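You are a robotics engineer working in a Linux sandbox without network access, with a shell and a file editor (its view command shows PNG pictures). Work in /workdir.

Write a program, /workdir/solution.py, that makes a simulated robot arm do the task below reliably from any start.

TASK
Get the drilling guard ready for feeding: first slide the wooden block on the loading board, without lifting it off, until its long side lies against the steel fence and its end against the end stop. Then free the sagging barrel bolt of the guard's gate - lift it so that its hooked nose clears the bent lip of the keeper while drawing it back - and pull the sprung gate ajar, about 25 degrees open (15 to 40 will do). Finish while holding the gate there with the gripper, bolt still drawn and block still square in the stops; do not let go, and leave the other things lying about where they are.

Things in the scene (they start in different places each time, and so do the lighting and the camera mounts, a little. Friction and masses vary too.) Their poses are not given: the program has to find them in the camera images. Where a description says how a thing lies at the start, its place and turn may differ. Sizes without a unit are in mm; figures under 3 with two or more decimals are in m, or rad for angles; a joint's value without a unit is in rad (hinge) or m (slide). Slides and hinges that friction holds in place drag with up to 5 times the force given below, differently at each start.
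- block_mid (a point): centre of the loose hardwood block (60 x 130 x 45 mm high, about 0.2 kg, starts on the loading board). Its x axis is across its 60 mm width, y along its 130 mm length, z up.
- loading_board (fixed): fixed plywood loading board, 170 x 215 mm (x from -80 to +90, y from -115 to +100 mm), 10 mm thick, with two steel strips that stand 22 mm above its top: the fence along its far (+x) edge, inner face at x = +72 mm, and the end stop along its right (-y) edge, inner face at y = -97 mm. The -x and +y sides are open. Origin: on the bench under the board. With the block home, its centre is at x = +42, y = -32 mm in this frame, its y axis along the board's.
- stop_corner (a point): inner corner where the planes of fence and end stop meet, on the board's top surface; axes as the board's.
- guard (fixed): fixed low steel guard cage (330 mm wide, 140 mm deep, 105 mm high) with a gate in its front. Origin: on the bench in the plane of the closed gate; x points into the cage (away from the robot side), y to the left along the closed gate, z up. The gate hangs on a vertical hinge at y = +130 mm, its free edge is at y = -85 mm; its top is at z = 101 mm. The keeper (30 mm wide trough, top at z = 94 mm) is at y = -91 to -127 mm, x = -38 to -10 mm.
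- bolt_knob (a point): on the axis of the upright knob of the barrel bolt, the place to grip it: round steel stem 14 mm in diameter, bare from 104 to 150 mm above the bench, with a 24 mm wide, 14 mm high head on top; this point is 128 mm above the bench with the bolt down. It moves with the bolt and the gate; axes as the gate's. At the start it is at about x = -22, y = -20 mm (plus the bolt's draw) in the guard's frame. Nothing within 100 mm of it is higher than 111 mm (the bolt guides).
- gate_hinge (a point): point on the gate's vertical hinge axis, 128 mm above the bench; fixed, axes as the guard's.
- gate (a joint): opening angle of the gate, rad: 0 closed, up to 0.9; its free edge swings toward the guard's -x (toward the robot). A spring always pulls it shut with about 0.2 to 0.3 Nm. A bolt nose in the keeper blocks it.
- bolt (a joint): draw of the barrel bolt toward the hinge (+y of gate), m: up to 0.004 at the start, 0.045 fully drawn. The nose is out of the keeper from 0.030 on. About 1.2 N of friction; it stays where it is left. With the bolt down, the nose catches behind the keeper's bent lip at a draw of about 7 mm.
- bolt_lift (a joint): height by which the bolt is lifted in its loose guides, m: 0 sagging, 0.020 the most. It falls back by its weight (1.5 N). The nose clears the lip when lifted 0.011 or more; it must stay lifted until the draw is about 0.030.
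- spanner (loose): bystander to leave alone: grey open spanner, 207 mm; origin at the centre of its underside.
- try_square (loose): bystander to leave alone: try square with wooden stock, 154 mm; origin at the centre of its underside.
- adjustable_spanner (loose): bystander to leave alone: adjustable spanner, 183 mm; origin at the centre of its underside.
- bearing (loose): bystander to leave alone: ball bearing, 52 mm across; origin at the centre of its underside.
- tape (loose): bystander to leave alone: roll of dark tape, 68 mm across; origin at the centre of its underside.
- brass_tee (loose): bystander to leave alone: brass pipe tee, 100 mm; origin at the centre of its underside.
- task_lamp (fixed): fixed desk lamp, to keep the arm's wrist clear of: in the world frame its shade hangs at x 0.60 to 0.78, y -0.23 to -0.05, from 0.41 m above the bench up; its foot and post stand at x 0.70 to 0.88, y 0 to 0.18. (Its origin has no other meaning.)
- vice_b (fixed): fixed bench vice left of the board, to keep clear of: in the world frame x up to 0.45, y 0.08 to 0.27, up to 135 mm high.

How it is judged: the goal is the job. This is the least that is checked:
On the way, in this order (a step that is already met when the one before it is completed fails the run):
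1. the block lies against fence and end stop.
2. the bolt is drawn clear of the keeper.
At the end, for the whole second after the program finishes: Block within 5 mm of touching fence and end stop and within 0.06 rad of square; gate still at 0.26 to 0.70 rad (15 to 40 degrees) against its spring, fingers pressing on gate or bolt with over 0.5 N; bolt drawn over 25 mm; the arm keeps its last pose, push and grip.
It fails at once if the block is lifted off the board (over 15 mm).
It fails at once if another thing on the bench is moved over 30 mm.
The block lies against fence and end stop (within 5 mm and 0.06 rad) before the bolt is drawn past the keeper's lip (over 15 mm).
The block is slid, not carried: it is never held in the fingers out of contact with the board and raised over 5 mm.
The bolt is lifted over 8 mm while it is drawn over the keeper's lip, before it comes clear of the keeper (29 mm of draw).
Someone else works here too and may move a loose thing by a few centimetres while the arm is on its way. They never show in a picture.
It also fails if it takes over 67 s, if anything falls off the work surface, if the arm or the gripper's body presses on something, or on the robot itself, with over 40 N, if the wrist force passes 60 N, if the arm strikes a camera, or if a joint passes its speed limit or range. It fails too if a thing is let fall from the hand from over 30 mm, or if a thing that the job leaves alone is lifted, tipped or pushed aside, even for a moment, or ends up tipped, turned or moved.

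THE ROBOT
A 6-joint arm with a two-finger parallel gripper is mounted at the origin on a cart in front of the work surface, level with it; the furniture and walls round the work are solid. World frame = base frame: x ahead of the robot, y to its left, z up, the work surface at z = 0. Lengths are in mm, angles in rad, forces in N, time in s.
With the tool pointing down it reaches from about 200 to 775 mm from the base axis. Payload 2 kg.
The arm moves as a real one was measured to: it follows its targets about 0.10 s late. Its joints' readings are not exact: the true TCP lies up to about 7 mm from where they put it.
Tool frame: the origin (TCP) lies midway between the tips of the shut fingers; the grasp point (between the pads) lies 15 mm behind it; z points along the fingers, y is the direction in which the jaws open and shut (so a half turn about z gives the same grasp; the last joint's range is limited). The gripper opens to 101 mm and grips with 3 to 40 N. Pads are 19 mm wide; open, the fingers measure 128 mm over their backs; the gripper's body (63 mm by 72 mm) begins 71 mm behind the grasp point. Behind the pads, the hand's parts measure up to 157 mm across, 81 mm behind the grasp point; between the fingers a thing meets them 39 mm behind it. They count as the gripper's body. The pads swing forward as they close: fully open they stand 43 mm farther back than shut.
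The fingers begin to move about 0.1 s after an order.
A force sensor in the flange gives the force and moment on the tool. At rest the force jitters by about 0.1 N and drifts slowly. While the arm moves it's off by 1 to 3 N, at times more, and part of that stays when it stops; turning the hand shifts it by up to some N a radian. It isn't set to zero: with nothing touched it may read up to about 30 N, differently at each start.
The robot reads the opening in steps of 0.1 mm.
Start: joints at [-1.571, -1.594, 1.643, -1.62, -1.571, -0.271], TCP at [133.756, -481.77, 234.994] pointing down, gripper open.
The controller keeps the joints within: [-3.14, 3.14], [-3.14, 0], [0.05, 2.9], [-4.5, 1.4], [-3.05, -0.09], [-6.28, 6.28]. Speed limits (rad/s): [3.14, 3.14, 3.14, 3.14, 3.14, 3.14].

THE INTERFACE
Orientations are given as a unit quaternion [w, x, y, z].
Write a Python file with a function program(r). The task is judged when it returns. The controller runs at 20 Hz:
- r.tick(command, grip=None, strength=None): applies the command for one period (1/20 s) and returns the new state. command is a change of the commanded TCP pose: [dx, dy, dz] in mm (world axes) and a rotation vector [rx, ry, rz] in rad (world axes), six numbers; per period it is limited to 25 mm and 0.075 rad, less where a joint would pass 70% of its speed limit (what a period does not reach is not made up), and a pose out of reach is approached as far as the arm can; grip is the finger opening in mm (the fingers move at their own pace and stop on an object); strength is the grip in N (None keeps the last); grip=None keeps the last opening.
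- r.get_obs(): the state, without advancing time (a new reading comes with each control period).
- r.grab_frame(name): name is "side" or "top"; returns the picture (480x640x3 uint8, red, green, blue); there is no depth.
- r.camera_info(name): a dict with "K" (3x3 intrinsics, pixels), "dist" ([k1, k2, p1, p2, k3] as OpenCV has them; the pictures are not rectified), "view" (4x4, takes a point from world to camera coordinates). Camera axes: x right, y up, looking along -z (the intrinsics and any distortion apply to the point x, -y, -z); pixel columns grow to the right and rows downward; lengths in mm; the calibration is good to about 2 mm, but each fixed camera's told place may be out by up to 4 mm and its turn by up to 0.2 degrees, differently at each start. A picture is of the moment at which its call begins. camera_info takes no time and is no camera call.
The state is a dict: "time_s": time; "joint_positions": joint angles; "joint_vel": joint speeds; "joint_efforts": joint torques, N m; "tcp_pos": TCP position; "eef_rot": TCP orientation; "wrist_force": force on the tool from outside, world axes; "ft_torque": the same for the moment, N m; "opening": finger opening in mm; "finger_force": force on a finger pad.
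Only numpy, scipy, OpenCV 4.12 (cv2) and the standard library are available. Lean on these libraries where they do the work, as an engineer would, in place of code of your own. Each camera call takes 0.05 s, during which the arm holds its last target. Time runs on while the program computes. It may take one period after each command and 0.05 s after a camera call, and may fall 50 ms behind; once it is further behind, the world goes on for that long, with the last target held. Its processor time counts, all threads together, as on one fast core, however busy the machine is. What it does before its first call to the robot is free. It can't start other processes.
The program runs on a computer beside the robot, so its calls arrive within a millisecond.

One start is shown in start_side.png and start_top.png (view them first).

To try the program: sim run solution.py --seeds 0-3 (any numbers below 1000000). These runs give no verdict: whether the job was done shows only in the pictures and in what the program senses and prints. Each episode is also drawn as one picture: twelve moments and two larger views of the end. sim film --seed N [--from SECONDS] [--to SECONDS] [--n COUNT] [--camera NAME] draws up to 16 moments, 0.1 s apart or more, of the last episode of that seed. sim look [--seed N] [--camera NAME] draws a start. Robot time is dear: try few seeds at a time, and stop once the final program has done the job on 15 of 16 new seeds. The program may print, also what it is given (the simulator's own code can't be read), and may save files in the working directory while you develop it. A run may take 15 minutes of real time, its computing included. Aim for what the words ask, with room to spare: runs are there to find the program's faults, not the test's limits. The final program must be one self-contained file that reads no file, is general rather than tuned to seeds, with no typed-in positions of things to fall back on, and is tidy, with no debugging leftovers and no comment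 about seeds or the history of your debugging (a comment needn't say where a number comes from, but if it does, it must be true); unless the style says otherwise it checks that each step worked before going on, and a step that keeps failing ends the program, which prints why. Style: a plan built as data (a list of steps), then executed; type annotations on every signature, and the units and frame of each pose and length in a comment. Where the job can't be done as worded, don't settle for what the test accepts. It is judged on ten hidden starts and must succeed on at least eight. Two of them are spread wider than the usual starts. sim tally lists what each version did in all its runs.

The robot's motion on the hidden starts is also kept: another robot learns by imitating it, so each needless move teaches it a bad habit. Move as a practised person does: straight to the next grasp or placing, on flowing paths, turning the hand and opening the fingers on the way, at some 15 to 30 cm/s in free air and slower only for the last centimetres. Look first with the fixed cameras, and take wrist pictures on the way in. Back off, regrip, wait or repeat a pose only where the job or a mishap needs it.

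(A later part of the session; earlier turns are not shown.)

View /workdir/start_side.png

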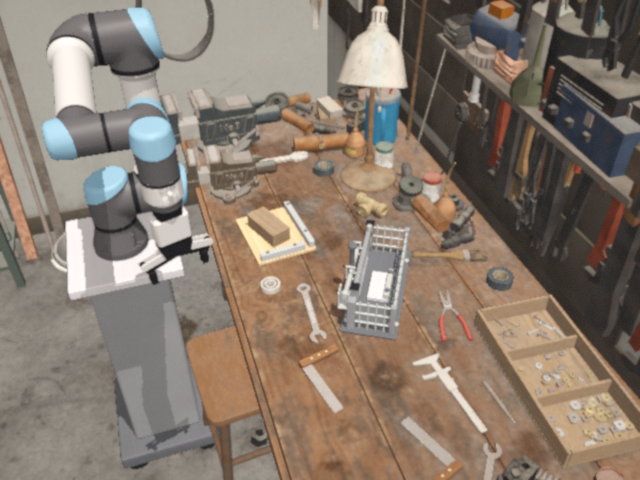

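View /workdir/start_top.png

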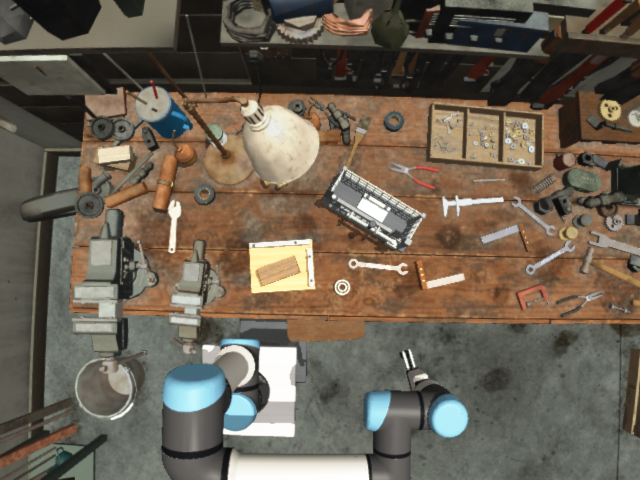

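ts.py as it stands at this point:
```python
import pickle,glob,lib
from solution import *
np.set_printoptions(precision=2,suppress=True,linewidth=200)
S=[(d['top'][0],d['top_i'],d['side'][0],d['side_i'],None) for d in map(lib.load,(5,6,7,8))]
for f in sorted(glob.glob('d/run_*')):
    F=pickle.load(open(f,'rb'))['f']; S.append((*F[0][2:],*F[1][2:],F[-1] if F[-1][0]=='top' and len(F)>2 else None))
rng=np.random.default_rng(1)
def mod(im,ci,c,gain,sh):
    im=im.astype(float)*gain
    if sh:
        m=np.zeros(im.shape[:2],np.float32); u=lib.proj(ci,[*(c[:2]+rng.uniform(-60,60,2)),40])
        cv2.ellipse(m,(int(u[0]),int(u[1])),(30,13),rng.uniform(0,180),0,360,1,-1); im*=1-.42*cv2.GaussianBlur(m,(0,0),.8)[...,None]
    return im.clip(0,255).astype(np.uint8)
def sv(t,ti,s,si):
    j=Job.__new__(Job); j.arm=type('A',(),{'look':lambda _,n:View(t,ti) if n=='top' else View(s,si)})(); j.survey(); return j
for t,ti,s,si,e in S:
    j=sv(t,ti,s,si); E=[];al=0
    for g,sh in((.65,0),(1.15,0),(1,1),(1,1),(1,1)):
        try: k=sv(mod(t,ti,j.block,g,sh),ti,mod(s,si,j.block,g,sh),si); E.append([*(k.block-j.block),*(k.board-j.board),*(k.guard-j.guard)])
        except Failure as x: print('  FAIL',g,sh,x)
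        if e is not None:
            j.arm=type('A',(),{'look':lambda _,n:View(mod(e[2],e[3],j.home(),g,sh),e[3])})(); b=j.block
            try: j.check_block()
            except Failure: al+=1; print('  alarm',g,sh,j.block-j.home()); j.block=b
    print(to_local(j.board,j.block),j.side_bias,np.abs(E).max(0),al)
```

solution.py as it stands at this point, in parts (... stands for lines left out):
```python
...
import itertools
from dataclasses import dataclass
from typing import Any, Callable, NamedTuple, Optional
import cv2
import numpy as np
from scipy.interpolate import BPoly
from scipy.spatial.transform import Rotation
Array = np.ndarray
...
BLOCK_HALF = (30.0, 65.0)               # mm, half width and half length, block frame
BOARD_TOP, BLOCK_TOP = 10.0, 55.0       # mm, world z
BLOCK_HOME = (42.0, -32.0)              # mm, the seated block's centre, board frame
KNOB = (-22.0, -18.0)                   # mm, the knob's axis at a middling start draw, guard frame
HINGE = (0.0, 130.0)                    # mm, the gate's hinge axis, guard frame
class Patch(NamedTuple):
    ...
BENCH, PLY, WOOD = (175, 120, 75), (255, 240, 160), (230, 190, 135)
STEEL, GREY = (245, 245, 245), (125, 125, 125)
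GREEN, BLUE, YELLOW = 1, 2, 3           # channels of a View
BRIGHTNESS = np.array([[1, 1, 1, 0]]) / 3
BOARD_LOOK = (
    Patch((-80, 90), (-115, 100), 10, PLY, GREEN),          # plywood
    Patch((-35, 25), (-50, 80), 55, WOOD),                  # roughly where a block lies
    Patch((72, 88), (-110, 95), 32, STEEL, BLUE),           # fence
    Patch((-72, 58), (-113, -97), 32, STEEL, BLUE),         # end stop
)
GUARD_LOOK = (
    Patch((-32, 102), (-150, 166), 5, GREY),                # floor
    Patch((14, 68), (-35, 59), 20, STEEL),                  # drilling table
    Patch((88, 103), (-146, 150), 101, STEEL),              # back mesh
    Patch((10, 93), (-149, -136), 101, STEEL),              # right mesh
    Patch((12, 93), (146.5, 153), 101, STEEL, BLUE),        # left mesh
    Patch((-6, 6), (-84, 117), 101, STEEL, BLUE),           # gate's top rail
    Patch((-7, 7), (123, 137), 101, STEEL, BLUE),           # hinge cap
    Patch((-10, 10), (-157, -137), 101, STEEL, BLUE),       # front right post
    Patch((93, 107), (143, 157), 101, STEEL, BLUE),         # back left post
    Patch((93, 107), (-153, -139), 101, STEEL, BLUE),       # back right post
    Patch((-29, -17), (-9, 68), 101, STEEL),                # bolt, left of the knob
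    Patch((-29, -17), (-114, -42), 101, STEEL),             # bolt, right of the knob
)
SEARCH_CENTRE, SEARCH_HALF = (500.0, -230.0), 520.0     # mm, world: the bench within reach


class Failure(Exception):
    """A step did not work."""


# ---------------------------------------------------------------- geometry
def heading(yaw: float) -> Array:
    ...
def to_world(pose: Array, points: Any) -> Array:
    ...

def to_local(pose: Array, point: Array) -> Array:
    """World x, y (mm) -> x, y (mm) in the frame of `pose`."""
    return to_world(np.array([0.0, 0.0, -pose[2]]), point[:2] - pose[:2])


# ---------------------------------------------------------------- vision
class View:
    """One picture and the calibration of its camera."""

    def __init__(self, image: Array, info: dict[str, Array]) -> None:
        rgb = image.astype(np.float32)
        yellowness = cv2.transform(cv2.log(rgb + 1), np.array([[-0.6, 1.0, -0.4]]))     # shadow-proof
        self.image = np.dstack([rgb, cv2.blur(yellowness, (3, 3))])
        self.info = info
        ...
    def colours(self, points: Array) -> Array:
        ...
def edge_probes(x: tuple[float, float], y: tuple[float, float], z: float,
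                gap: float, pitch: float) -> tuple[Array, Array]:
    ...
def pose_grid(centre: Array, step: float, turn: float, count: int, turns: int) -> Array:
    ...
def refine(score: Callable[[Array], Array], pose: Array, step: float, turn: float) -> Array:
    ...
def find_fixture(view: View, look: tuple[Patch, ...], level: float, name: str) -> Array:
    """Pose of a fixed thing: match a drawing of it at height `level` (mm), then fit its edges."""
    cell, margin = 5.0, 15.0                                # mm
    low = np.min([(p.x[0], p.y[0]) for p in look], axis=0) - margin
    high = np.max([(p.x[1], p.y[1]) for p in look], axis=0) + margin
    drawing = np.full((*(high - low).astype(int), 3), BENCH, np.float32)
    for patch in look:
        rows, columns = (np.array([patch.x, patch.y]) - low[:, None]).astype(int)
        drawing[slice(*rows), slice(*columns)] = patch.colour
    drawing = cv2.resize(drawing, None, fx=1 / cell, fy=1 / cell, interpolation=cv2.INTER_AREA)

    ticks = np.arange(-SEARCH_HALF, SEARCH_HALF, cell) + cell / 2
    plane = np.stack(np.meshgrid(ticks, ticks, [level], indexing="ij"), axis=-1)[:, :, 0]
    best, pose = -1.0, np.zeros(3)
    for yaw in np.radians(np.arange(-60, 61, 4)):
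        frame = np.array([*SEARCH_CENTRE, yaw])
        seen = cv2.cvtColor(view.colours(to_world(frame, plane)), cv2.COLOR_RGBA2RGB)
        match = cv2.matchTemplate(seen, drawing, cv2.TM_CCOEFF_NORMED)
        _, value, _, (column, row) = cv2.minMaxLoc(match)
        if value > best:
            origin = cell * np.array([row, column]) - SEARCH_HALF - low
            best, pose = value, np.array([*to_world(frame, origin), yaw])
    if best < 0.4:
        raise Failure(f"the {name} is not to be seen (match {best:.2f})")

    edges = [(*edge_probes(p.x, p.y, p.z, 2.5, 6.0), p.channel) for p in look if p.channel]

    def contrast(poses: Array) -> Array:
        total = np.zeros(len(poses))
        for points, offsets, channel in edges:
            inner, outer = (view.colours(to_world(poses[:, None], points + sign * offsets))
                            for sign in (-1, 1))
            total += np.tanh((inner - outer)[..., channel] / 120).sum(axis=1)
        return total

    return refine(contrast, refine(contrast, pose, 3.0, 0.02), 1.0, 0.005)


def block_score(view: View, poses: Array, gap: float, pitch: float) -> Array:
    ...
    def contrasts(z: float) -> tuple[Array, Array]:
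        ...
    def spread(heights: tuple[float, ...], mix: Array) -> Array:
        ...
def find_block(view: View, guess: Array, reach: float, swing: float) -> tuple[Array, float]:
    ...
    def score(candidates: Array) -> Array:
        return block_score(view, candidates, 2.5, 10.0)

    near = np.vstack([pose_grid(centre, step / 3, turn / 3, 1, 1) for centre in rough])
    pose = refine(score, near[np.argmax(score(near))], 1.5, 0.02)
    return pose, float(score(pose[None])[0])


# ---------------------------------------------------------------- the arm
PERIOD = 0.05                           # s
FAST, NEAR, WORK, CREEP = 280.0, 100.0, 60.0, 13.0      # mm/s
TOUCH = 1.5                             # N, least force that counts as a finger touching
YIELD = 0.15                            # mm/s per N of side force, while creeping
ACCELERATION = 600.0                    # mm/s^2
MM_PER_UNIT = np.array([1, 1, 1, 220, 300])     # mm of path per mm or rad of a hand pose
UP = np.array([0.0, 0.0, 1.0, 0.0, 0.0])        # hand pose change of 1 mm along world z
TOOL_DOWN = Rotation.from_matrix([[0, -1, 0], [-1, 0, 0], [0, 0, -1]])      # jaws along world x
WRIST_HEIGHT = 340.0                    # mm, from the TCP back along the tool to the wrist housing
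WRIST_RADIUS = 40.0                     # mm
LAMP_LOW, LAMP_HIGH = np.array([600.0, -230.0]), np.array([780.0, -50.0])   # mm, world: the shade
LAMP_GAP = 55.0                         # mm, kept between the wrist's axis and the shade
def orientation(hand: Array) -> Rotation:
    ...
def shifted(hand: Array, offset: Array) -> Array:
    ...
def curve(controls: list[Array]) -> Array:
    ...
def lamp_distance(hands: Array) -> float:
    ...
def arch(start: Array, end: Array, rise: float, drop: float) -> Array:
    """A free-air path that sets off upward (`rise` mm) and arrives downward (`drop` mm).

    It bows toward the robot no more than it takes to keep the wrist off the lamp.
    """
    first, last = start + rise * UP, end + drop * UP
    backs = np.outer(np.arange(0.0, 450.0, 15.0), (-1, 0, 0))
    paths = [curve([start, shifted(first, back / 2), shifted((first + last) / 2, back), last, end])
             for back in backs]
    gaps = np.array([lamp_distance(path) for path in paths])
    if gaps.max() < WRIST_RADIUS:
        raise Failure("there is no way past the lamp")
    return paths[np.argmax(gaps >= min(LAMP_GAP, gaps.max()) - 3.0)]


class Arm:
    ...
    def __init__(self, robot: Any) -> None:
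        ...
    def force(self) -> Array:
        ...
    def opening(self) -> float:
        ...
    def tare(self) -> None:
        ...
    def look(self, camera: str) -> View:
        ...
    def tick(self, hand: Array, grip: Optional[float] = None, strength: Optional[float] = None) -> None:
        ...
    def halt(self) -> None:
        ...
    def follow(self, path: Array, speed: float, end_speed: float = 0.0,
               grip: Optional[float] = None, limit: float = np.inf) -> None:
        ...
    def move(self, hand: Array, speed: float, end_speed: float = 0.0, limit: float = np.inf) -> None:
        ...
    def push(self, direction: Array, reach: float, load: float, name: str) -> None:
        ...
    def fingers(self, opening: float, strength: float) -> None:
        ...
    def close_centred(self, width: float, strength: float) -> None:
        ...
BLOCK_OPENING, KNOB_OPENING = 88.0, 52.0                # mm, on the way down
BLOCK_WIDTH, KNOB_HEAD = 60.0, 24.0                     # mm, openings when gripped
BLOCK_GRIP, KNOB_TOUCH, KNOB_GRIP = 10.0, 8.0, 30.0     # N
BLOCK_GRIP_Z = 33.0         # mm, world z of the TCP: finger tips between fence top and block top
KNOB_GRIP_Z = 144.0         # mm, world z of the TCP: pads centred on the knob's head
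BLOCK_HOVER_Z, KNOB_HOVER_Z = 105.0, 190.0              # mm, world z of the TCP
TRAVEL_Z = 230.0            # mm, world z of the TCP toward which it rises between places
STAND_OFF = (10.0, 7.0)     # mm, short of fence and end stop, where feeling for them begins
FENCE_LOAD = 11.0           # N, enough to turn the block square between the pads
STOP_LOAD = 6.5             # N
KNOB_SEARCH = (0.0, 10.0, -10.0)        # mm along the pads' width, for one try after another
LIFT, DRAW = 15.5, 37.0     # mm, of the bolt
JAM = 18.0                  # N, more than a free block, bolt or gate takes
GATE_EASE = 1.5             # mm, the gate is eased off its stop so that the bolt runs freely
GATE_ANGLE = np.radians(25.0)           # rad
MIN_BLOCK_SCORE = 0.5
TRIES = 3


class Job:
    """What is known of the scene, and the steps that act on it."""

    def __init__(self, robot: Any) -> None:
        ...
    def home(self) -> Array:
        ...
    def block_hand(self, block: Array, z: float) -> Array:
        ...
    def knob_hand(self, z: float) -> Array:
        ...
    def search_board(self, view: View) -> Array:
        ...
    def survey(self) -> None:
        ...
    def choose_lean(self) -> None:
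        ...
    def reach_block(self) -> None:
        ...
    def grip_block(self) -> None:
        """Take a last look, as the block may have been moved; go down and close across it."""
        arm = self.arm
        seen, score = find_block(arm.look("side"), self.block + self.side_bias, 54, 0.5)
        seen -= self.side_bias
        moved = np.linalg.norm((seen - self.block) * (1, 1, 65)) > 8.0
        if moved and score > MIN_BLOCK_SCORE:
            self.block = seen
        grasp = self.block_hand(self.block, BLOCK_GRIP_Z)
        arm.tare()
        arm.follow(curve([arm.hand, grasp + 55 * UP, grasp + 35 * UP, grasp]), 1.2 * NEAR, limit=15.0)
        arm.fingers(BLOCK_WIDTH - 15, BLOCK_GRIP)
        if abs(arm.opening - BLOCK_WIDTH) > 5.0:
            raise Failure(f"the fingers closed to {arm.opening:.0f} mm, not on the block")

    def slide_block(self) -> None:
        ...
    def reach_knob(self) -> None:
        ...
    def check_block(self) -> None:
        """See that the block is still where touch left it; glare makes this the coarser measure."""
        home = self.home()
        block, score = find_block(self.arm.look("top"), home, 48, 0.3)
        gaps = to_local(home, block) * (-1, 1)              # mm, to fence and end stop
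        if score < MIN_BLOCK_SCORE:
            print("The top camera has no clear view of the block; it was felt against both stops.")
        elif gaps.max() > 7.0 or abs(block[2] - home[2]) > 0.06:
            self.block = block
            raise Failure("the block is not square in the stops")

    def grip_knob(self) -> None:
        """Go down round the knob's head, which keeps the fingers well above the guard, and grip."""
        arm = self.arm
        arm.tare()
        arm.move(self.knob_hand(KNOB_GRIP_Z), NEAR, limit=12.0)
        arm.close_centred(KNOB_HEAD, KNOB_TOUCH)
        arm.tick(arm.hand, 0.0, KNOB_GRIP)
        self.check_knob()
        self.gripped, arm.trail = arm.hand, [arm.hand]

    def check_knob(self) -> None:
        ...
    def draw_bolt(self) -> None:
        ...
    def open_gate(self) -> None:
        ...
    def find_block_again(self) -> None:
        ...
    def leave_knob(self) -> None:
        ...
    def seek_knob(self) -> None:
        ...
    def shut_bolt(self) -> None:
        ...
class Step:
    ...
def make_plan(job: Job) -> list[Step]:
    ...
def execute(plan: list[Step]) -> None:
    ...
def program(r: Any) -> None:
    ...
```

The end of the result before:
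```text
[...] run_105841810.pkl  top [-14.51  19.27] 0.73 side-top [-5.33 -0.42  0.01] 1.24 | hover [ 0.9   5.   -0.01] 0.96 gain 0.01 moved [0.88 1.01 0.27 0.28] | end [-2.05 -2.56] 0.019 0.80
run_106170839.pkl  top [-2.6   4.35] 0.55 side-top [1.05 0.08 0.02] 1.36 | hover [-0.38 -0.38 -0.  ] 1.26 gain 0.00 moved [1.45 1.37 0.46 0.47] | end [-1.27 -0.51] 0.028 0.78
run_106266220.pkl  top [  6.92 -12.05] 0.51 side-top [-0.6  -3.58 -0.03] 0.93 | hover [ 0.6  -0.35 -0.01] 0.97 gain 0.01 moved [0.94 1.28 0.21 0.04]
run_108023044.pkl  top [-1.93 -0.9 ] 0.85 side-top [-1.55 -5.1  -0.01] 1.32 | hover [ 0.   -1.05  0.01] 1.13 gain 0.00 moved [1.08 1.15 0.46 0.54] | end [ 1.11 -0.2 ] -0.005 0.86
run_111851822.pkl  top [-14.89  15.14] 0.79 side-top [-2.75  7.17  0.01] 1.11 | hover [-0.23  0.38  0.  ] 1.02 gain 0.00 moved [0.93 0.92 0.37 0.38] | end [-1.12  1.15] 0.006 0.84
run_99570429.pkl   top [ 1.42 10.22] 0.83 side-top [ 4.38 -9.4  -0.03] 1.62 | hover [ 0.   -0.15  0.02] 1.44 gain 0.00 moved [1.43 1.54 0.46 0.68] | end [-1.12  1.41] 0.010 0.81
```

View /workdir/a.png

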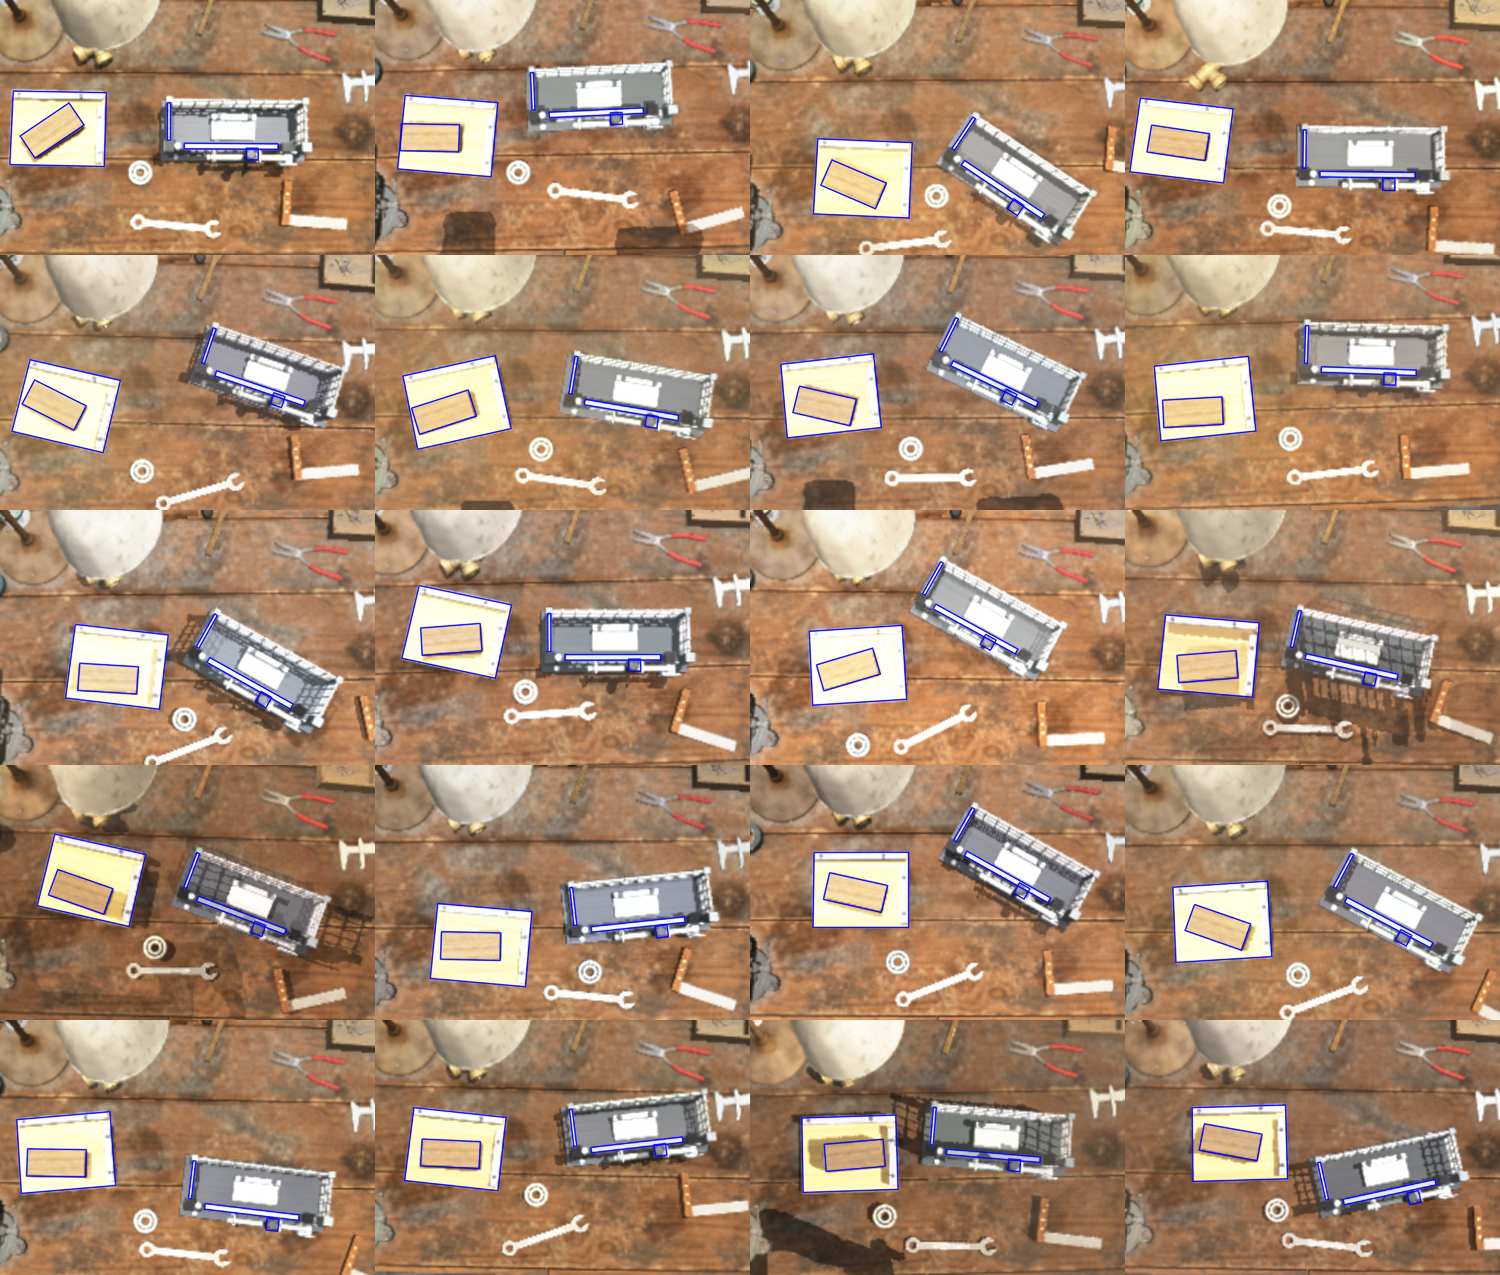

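```bash
cd /workdir; python3 - <<'E'
s=open('solution.py').read()
def rep(a,b):
    global s
    assert s.count(a)==1,a
    s=s.replace(a,b)
rep('''

# ---------------------------------------------------------------- the arm
''','''

def moved_block(view: View, expected: Array) -> Optional[Array]:
    """The block's pose if it is clearly seen somewhere other than at pose `expected`."""
    block, score = find_block(view, expected, 54, 0.5)
    stayed = block_score(view, pose_grid(expected, 2.0, 0.02, 2, 1), 2.5, 10.0).max()
    return block if score > max(MIN_BLOCK_SCORE, stayed) + MOVED_MARGIN else None


# ---------------------------------------------------------------- the arm
''')
rep("MIN_BLOCK_SCORE = 0.5\n","")
rep('''vision
class View''','''vision
MIN_BLOCK_SCORE = 0.4       # below this a fit is not taken for the block
MOVED_MARGIN = 0.15         # score by which a new pose must beat the expected one


class View''')
a=s.index('        seen, score = find_block(arm.look("side")');b=s.index('        grasp = self.block_hand')
s=s[:a]+'''        seen = moved_block(arm.look("side"), self.block + self.side_bias)
        if seen is not None:
            print("The block has been moved; following it.")
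            self.block = seen - self.side_bias
'''+s[b:]
a=s.index('        """See that the block is still');b=s.index('    def grip_knob')
s=s[:a]+'''        """See that the block has not left the place where it was felt against both stops."""
        seen = moved_block(self.arm.look("top"), self.home())
        if seen is not None:
            self.block = seen
            raise Failure("the block is not square in the stops")

'''+s[b:]
rep("    if gaps.max() < WRIST_RADIUS:","    if gaps.max() < min(WRIST_RADIUS, lamp_distance(np.array([start, end])) - 10.0):")
open('solution.py','w').write(s)
E
python3 ts.py; cat > tc.py <<'E'
import pickle,glob
from solution import *
n=np.zeros(4,int);m=0
for f in sorted(glob.glob('d/run_*')):
    F=pickle.load(open(f,'rb'))['f']
    if len(F)<4: continue
    b=find_fixture(View(*F[0][2:]),BOARD_LOOK,15,'');V=View(*F[-1][2:]);m+=1
    for i,d in enumerate(((0,0,0),(10,0,0),(0,-15,0),(0,0,.12))):
        n[i]+=moved_block(V,np.array([*to_world(b,np.add(BLOCK_HOME,d[:2])),b[2]+d[2]])) is not None
print(m,n)
E
python3 tc.py
```

```text
[-2.5 -5.6] [-2.    6.88 -0.04] [0.23 0.15 0.   0.15 0.15 0.   0.   0.3  0.  ] 0
[8.2  2.02] [ 5.4   4.88 -0.02] [0.12 0.53 0.01 0.15 0.15 0.   0.   0.1  0.  ] 0
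[-12.25   7.53] [-5.1  1.7  0. ] [0.28 0.43 0.01 0.05 0.1  0.   0.   0.   0.  ] 0
[ 5.19 -5.25] [  1.62 -10.38  -0.  ] [0.6  0.7  0.01 0.1  0.15 0.   0.15 0.   0.  ] 0
[-15.65   9.04] [ 5.4   7.78 -0.02] [1.03 1.44 0.01 0.16 0.09 0.   0.   0.1  0.  ] 0
[-20.02   9.53] [-12.23   6.22  -0.03] [0.22 0.22 0.01 0.3  0.45 0.   0.   0.   0.  ] 0
[-17.97  -3.1 ] [ 0.38 -4.23 -0.03] [0.3  1.43 0.02 0.1  0.15 0.   0.   0.   0.  ] 0
[-26.66  -8.82] [-6.38  0.   -0.03] [0.08 2.   0.01 0.   0.15 0.   0.   0.05 0.  ] 0
[  5.93 -15.23] [-9.5   8.22 -0.03] [1.35 0.58 0.02 0.3  0.15 0.   0.15 0.15 0.  ] 0
[-17.66   9.64] [-5.4   1.5  -0.02] [0.52 0.6  0.02 0.15 0.15 0.   0.   0.   0.  ] 0
[-2.73  2.77] [-1.1   9.77 -0.01] [1.55 1.12 0.02 0.15 0.15 0.   0.15 0.15 0.  ] 0
  FAIL 1 1 the block is not to be seen on the board (score 0.37)
[-4.36 16.85] [ 1.62 -6.38 -0.01] [1.25 6.9  0.02 0.   0.2  0.   0.   0.   0.  ] 0
[-14.46  19.07] [-5.33 -0.22  0.01] [1.83 6.6  0.02 0.15 0.15 0.   0.   0.   0.  ] 0
[-2.69  4.41] [1.12 0.   0.02] [1.08 0.15 0.02 0.11 0.24 0.   0.15 0.05 0.  ] 0
[  6.92 -12.22] [-0.6  -3.4  -0.03] [0.52 0.62 0.02 0.15 0.25 0.   0.05 0.15 0.  ] 0
[-1.85 -0.91] [-1.62 -5.1  -0.01] [0.1  0.26 0.   0.15 0.12 0.   0.15 0.15 0.  ] 0
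[-15.05  15.16] [-2.6   7.12  0.02] [0.3  0.4  0.01 0.3  0.25 0.   0.   0.1  0.  ] 0
[ 1.21 10.34] [ 4.6  -9.47 -0.03] [0.12 0.3  0.01 0.15 0.1  0.   0.15 0.15 0.  ] 0
13 [ 0 13 13 13]
```

```bash
cd /workdir; cat > st.py <<'E'
import pickle,glob,lib,time,solution
from solution import *
cv2.setNumThreads(1)
np.set_printoptions(precision=2,suppress=True,linewidth=200)
S=[]
for f in sorted(glob.glob('d/s_*')):
    d=pickle.load(open(f,'rb')); S.append((d['top'][0],d['top_i'],d['side'][0],d['side_i']))
for f in sorted(glob.glob('d/run_*')):
    F=pickle.load(open(f,'rb'))['f']; S.append((*F[0][2:],*F[1][2:]))
src=open('ts.py').read(); rng=np.random.default_rng(3); exec(src[src.index('def mod'):src.index('def sv')])
bad=0;n=0;T=0;ms=9
for t,ti,s,si in S:
    b=find_fixture(View(t,ti),BOARD_LOOK,15,''); m=np.array([*to_world(b,(0,5)),b[2]]); k,_=find_block(View(s,si),m,60,.8)
    for _ in range(10):
        V=View(mod(s,si,k,1,1),si); t0=time.time();p,sc=find_block(V,m+rng.uniform(-1,1,3)*(3,3,.05),60,.8);T+=time.time()-t0; n+=1;ms=min(ms,sc)
        if np.abs((p-k)*(1,1,65)).max()>9: bad+=1; print(p-k,round(sc,2),block_score(V,k[None],2.5,10))
print(bad,n,T/n,ms)
E
python3 st.py
```

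```text
[-0.63 10.18 -0.02] 1.07 [1.08]
1 340 0.058202757554895734 0.9135878967872879
```

```bash
cd /workdir; cat > sb.py <<'E'
exec(open('st.py').read().split('bad=0')[0])
import re
def run(code):
    ns={}; exec(code.replace("    if best < 0.4:","    B.append(best)\n    if best < 0.0:"),ns); ns['B']=B=[]; bad=0;cl=[];global rng; rng=np.random.default_rng(3)
    for t,ti,s,si in S:
        for look,l,c in((BOARD_LOOK,15,0),(GUARD_LOOK,101,1)):
            b=ns['find_fixture'](ns['View'](t,ti),look,l,''); cl.append(B[-1])
            for _ in range(3-c*2):
                p=ns['find_fixture'](ns['View'](mod(t,ti,b,1,1),ti),look,l,'')
                if np.abs((p-b)*(1,1,100)).max()>3: bad+=1;print(c,p,b,B[-1])
    print('bad',bad,'clean min',min(cl[::2]),min(cl[1::2]),'min',min(B))
run(open('solution.py').read())
E
python3 sb.py
```

```text
0 [900.35 -95.8   -0.6 ] [543.2   15.6   -0.02] 0.5444116592407227
0 [900.35 -95.8   -0.6 ] [543.2   15.6   -0.02] 0.5444116592407227
0 [869.67 -91.17  -0.55] [504.23 -96.93  -0.12] 0.5574325323104858
0 [864.91 -56.28   1.11] [499.35 -82.53   0.18] 0.4936267137527466
bad 4 clean min 0.7374624013900757 0.6845104694366455 min 0.4936267137527466
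```

```bash
cd /workdir; python3 - <<'E'
s=open('solution.py').read()
def rep(a,b):
    global s
    assert s.count(a)==1,a
    s=s.replace(a,b)
rep('''        _, value, _, (column, row) = cv2.minMaxLoc(match)
        if value > best:
            origin = cell * np.array([row, column]) - SEARCH_HALF - low
            best, pose = value, np.array([*to_world(frame, origin), yaw])
''','''        origins = to_world(frame, plane[:match.shape[0], :match.shape[1], :2] - cell / 2 - low)
        in_reach = np.hypot(origins[..., 0], origins[..., 1]) < REACH
        _, value, _, (column, row) = cv2.minMaxLoc(match, in_reach.astype(np.uint8))
        if value > best:
            best, pose = value, np.array([*origins[row, column], yaw])
''')
rep("# mm, world: the bench within reach\n","# mm, world: the square that is searched\nREACH = 810.0                           # mm from the base axis; nothing farther can be the work\n")
open('solution.py','w').write(s)
E
python3 sb.py; python3 ts.py | grep -c 'FAIL\|alarm'; sim run solution.py --seeds 103,106 | grep -v 'printed\|picture'
```

```text
bad 0 clean min 0.7374624013900757 0.6845104694366455 min 0.4843396246433258
0
seed 103: ran (14.59 s, 0.54 s of it while the program computed)
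  peaks (forces smoothed over 0.04 s; joint_speed as a share of its limit): {'wrist_N': 20.99, 'joint_speed': 0.39}
    Done: block in the stops, bolt drawn, gate held ajar.
seed 106: ran (15.35 s, 0.45 s of it while the program computed)
  peaks (forces smoothed over 0.04 s; joint_speed as a share of its limit): {'wrist_N': 25.0, 'joint_speed': 0.41}
    Done: block in the stops, bolt drawn, gate held ajar.
2 run
```

```bash
cd /workdir; sim run solution.py --seeds 200-215 > f2.txt; grep -v 'printed\|picture' f2.txt; python3 - <<'E'
import re,cv2,numpy as np
P=re.findall(r'picture: (\S+)',open('f2.txt').read()); print(len(P))
o=[]
for p in P:
    im=cv2.imread(p); a=im[675+150:675+320,200:440]; b=im[675+150:675+350,810:1010]
    a=cv2.resize(a,(480,340),interpolation=cv2.INTER_CUBIC); b=cv2.resize(b,(340,340),interpolation=cv2.INTER_CUBIC)
    x=np.hstack([a,b]); cv2.putText(x,p[-7:-4],(5,20),0,.7,(0,255,0),2); o.append(x)
while len(o)%8:o.append(o[0]*0)
for n,k in(('a',0),('b',8)):
    if k<len(o): cv2.imwrite(n+'.png',np.vstack([np.hstack(o[i:i+2]) for i in range(k,k+8,2)]))
E
```

View /workdir/a.png

View /workdir/b.png

```text
seed 200: ran (15.05 s, 0.6 s of it while the program computed)
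  peaks (forces smoothed over 0.04 s; joint_speed as a share of its limit): {'wrist_N': 22.1, 'joint_speed': 0.44}
    Done: block in the stops, bolt drawn, gate held ajar.
seed 201: ran (15.22 s, 0.42 s of it while the program computed)
  peaks (forces smoothed over 0.04 s; joint_speed as a share of its limit): {'wrist_N': 25.02, 'joint_speed': 0.25}
    Done: block in the stops, bolt drawn, gate held ajar.
seed 202: ran (15.48 s, 0.43 s of it while the program computed)
  peaks (forces smoothed over 0.04 s; joint_speed as a share of its limit): {'wrist_N': 23.79, 'joint_speed': 0.22}
    Done: block in the stops, bolt drawn, gate held ajar.
seed 203: ran (15.07 s, 0.57 s of it while the program computed)
  peaks (forces smoothed over 0.04 s; joint_speed as a share of its limit): {'wrist_N': 27.84, 'joint_speed': 0.43}
    Done: block in the stops, bolt drawn, gate held ajar.
seed 204: ran (14.87 s, 0.62 s of it while the program computed)
  peaks (forces smoothed over 0.04 s; joint_speed as a share of its limit): {'wrist_N': 21.12, 'joint_speed': 0.45}
    Done: block in the stops, bolt drawn, gate held ajar.
seed 205: ran (15.41 s, 0.66 s of it while the program computed)
  peaks (forces smoothed over 0.04 s; joint_speed as a share of its limit): {'wrist_N': 26.7, 'joint_speed': 0.44}
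    Done: block in the stops, bolt drawn, gate held ajar.
seed 206: ran (15.38 s, 0.48 s of it while the program computed)
  peaks (forces smoothed over 0.04 s; joint_speed as a share of its limit): {'wrist_N': 20.48, 'joint_speed': 0.24}
    Done: block in the stops, bolt drawn, gate held ajar.
seed 207: ran (14.72 s, 0.32 s of it while the program computed)
  peaks (forces smoothed over 0.04 s; joint_speed as a share of its limit): {'wrist_N': 24.67, 'joint_speed': 0.28}
    Done: block in the stops, bolt drawn, gate held ajar.
seed 208: ran (14.95 s, 0.45 s of it while the program computed)
  peaks (forces smoothed over 0.04 s; joint_speed as a share of its limit): {'wrist_N': 25.3, 'joint_speed': 0.25}
    Done: block in the stops, bolt drawn, gate held ajar.
seed 209: ran (15.87 s, 0.47 s of it while the program computed)
  peaks (forces smoothed over 0.04 s; joint_speed as a share of its limit): {'wrist_N': 26.23, 'joint_speed': 0.29}
    Done: block in the stops, bolt drawn, gate held ajar.
seed 210: ran (14.93 s, 0.43 s of it while the program computed)
  peaks (forces smoothed over 0.04 s; joint_speed as a share of its limit): {'wrist_N': 25.31, 'joint_speed': 0.43}
    Done: block in the stops, bolt drawn, gate held ajar.
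seed 211: ran (14.99 s, 0.79 s of it while the program computed)
  peaks (forces smoothed over 0.04 s; joint_speed as a share of its limit): {'wrist_N': 24.34, 'joint_speed': 0.26}
    Done: block in the stops, bolt drawn, gate held ajar.
seed 212: ran (14.72 s, 0.53 s of it while the program computed)
  peaks (forces smoothed over 0.04 s; joint_speed as a share of its limit): {'wrist_N': 19.33, 'joint_speed': 0.39}
    Done: block in the stops, bolt drawn, gate held ajar.
seed 213: ran (15.33 s, 0.43 s of it while the program computed)
  peaks (forces smoothed over 0.04 s; joint_speed as a share of its limit): {'wrist_N': 26.35, 'joint_speed': 0.31}
    Done: block in the stops, bolt drawn, gate held ajar.
seed 214: ran (14.96 s, 0.36 s of it while the program computed)
  peaks (forces smoothed over 0.04 s; joint_speed as a share of its limit): {'wrist_N': 26.6, 'joint_speed': 0.24}
    Done: block in the stops, bolt drawn, gate held ajar.
seed 215: ran (14.77 s, 0.52 s of it while the program computed)
  peaks (forces smoothed over 0.04 s; joint_speed as a share of its limit): {'wrist_N': 22.44, 'joint_speed': 0.41}
    Done: block in the stops, bolt drawn, gate held ajar.
16 run
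16
```

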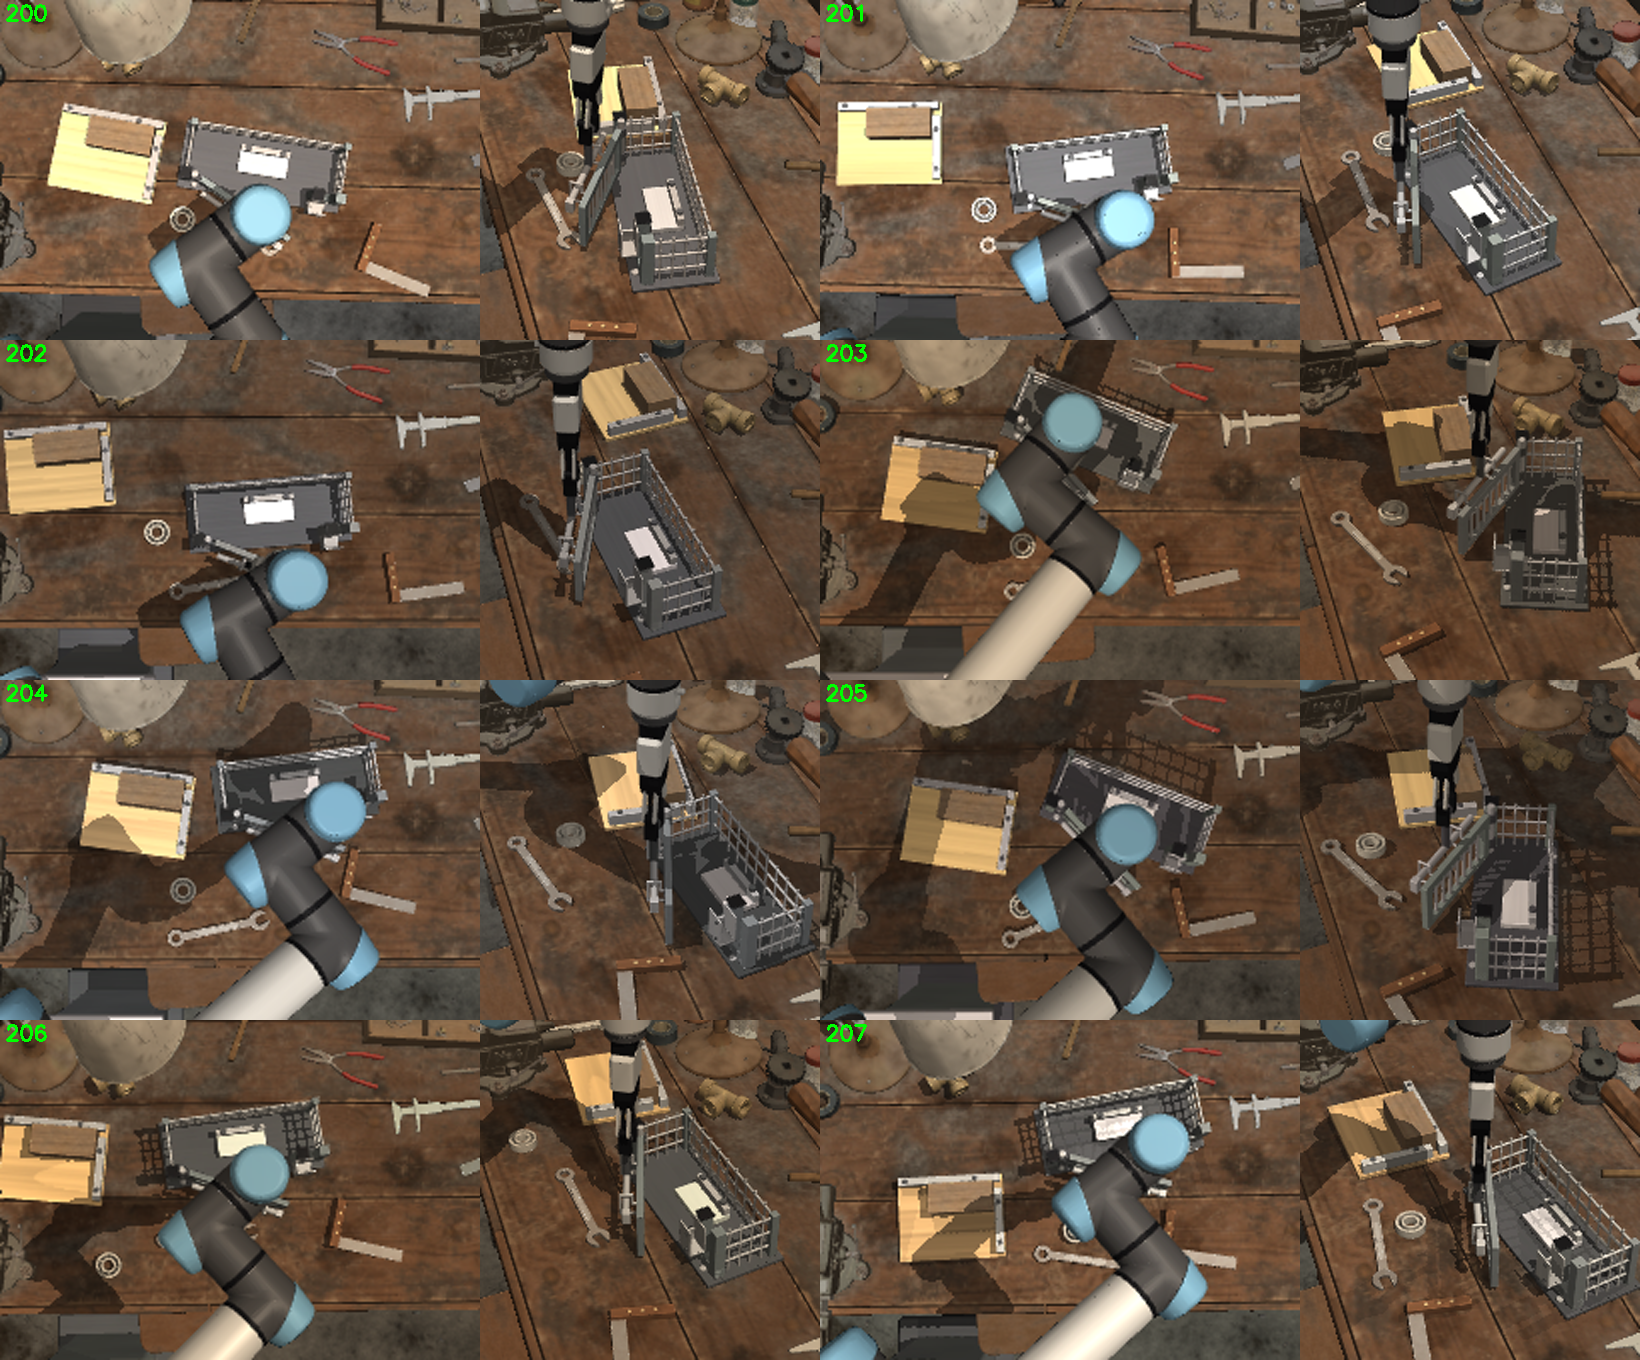

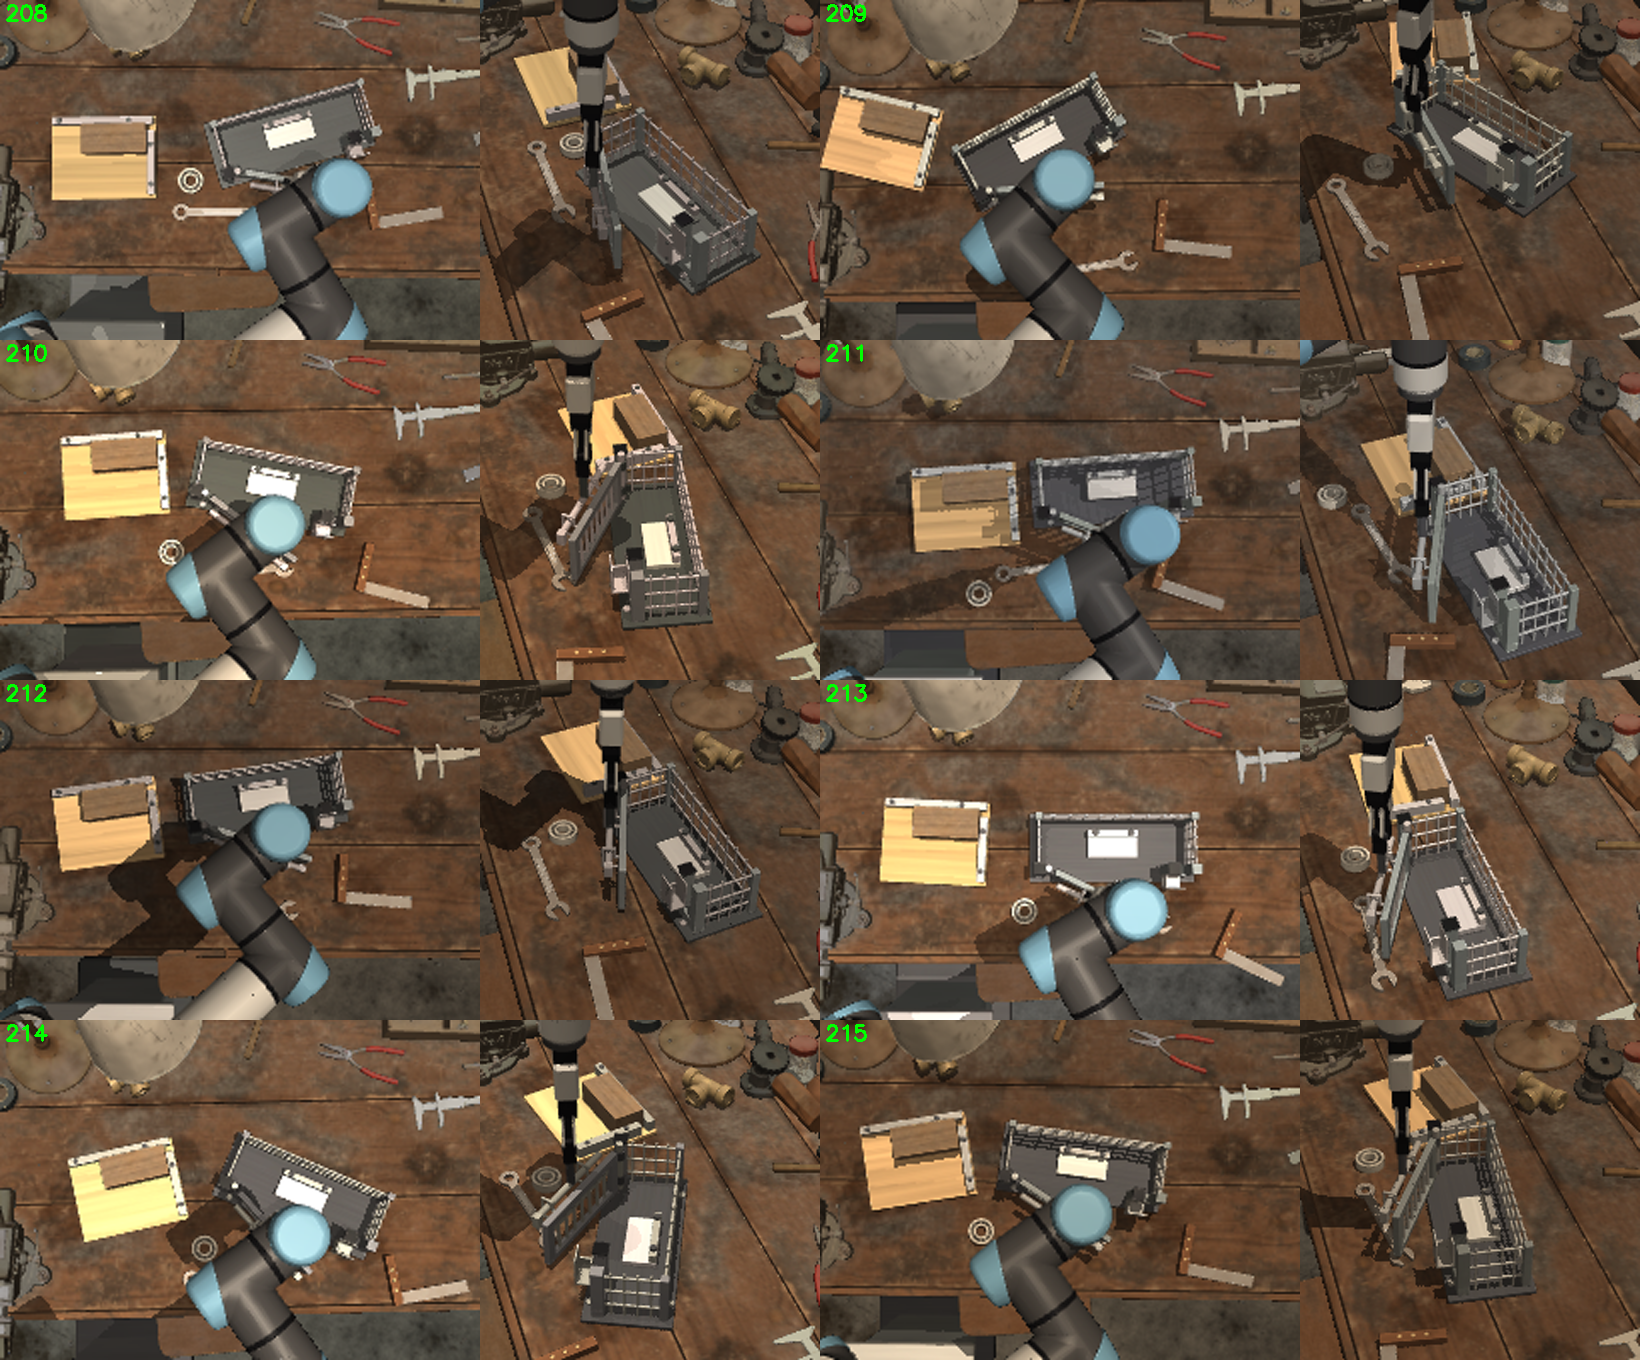

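```bash
cd /workdir; cat solution.py inj1.py > dev.py; sim run dev.py --seeds 203,207 | grep -v 'printed\|picture'; sim tally | tail -8; grep -n -i 'seed\|dbg\|debug' solution.py; python3 - <<'E'
import ast
for n in ast.walk(ast.parse(open('/workdir/solution.py').read())):
    if isinstance(n,ast.FunctionDef) and (n.returns is None or any(a.annotation is None and a.arg!='self' for a in n.args.args)): print('unannotated',n.name)
E
```

```text
seed 203: ran (15.07 s, 0.27 s of it while the program computed)
  peaks (forces smoothed over 0.04 s; joint_speed as a share of its limit): {'wrist_N': 27.8, 'joint_speed': 0.43}
    The block has been moved; following it.
    Done: block in the stops, bolt drawn, gate held ajar.
seed 207: ran (15.24 s, 0.59 s of it while the program computed)
  peaks (forces smoothed over 0.04 s; joint_speed as a share of its limit): {'wrist_N': 24.67, 'joint_speed': 0.27}
    The block has been moved; following it.
    Done: block in the stops, bolt drawn, gate held ajar.
2 run
version 8, probe.py: 8 runs, on seeds 1,3-4,6,9,11,14,16; peak wrist force 22 N, highest fall 0 mm, largest shift of a thing to be left alone 0 mm
version 9, dev.py: 2 runs, on seeds 1,14; peak wrist force 14 N, highest fall 0 mm, largest shift of a thing to be left alone 0 mm
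version 10, dev.py: 1 runs, on seeds 3; peak wrist force 41 N, highest fall 0 mm, largest shift of a thing to be left alone 0 mm
version 11, dev.py: 4 runs, on seeds 1-2,10,14; peak wrist force 30 N, highest fall 0 mm, largest shift of a thing to be left alone 0 mm
version 12, solution.py: 8 runs, on seeds 100-107; peak wrist force 29 N, highest fall 0 mm, largest shift of a thing to be left alone 0 mm
version 13, dev.py: 2 runs, on seeds 103,106; peak wrist force 25 N, highest fall 0 mm, largest shift of a thing to be left alone 0 mm
version 14, solution.py as it stands: 18 runs, on seeds 103,106,200-215; peak wrist force 28 N, highest fall 0 mm, largest shift of a thing to be left alone 0 mm
version 15, dev.py: 2 runs, on seeds 203,207; peak wrist force 28 N, highest fall 0 mm, largest shift of a thing to be left alone 0 mm
```

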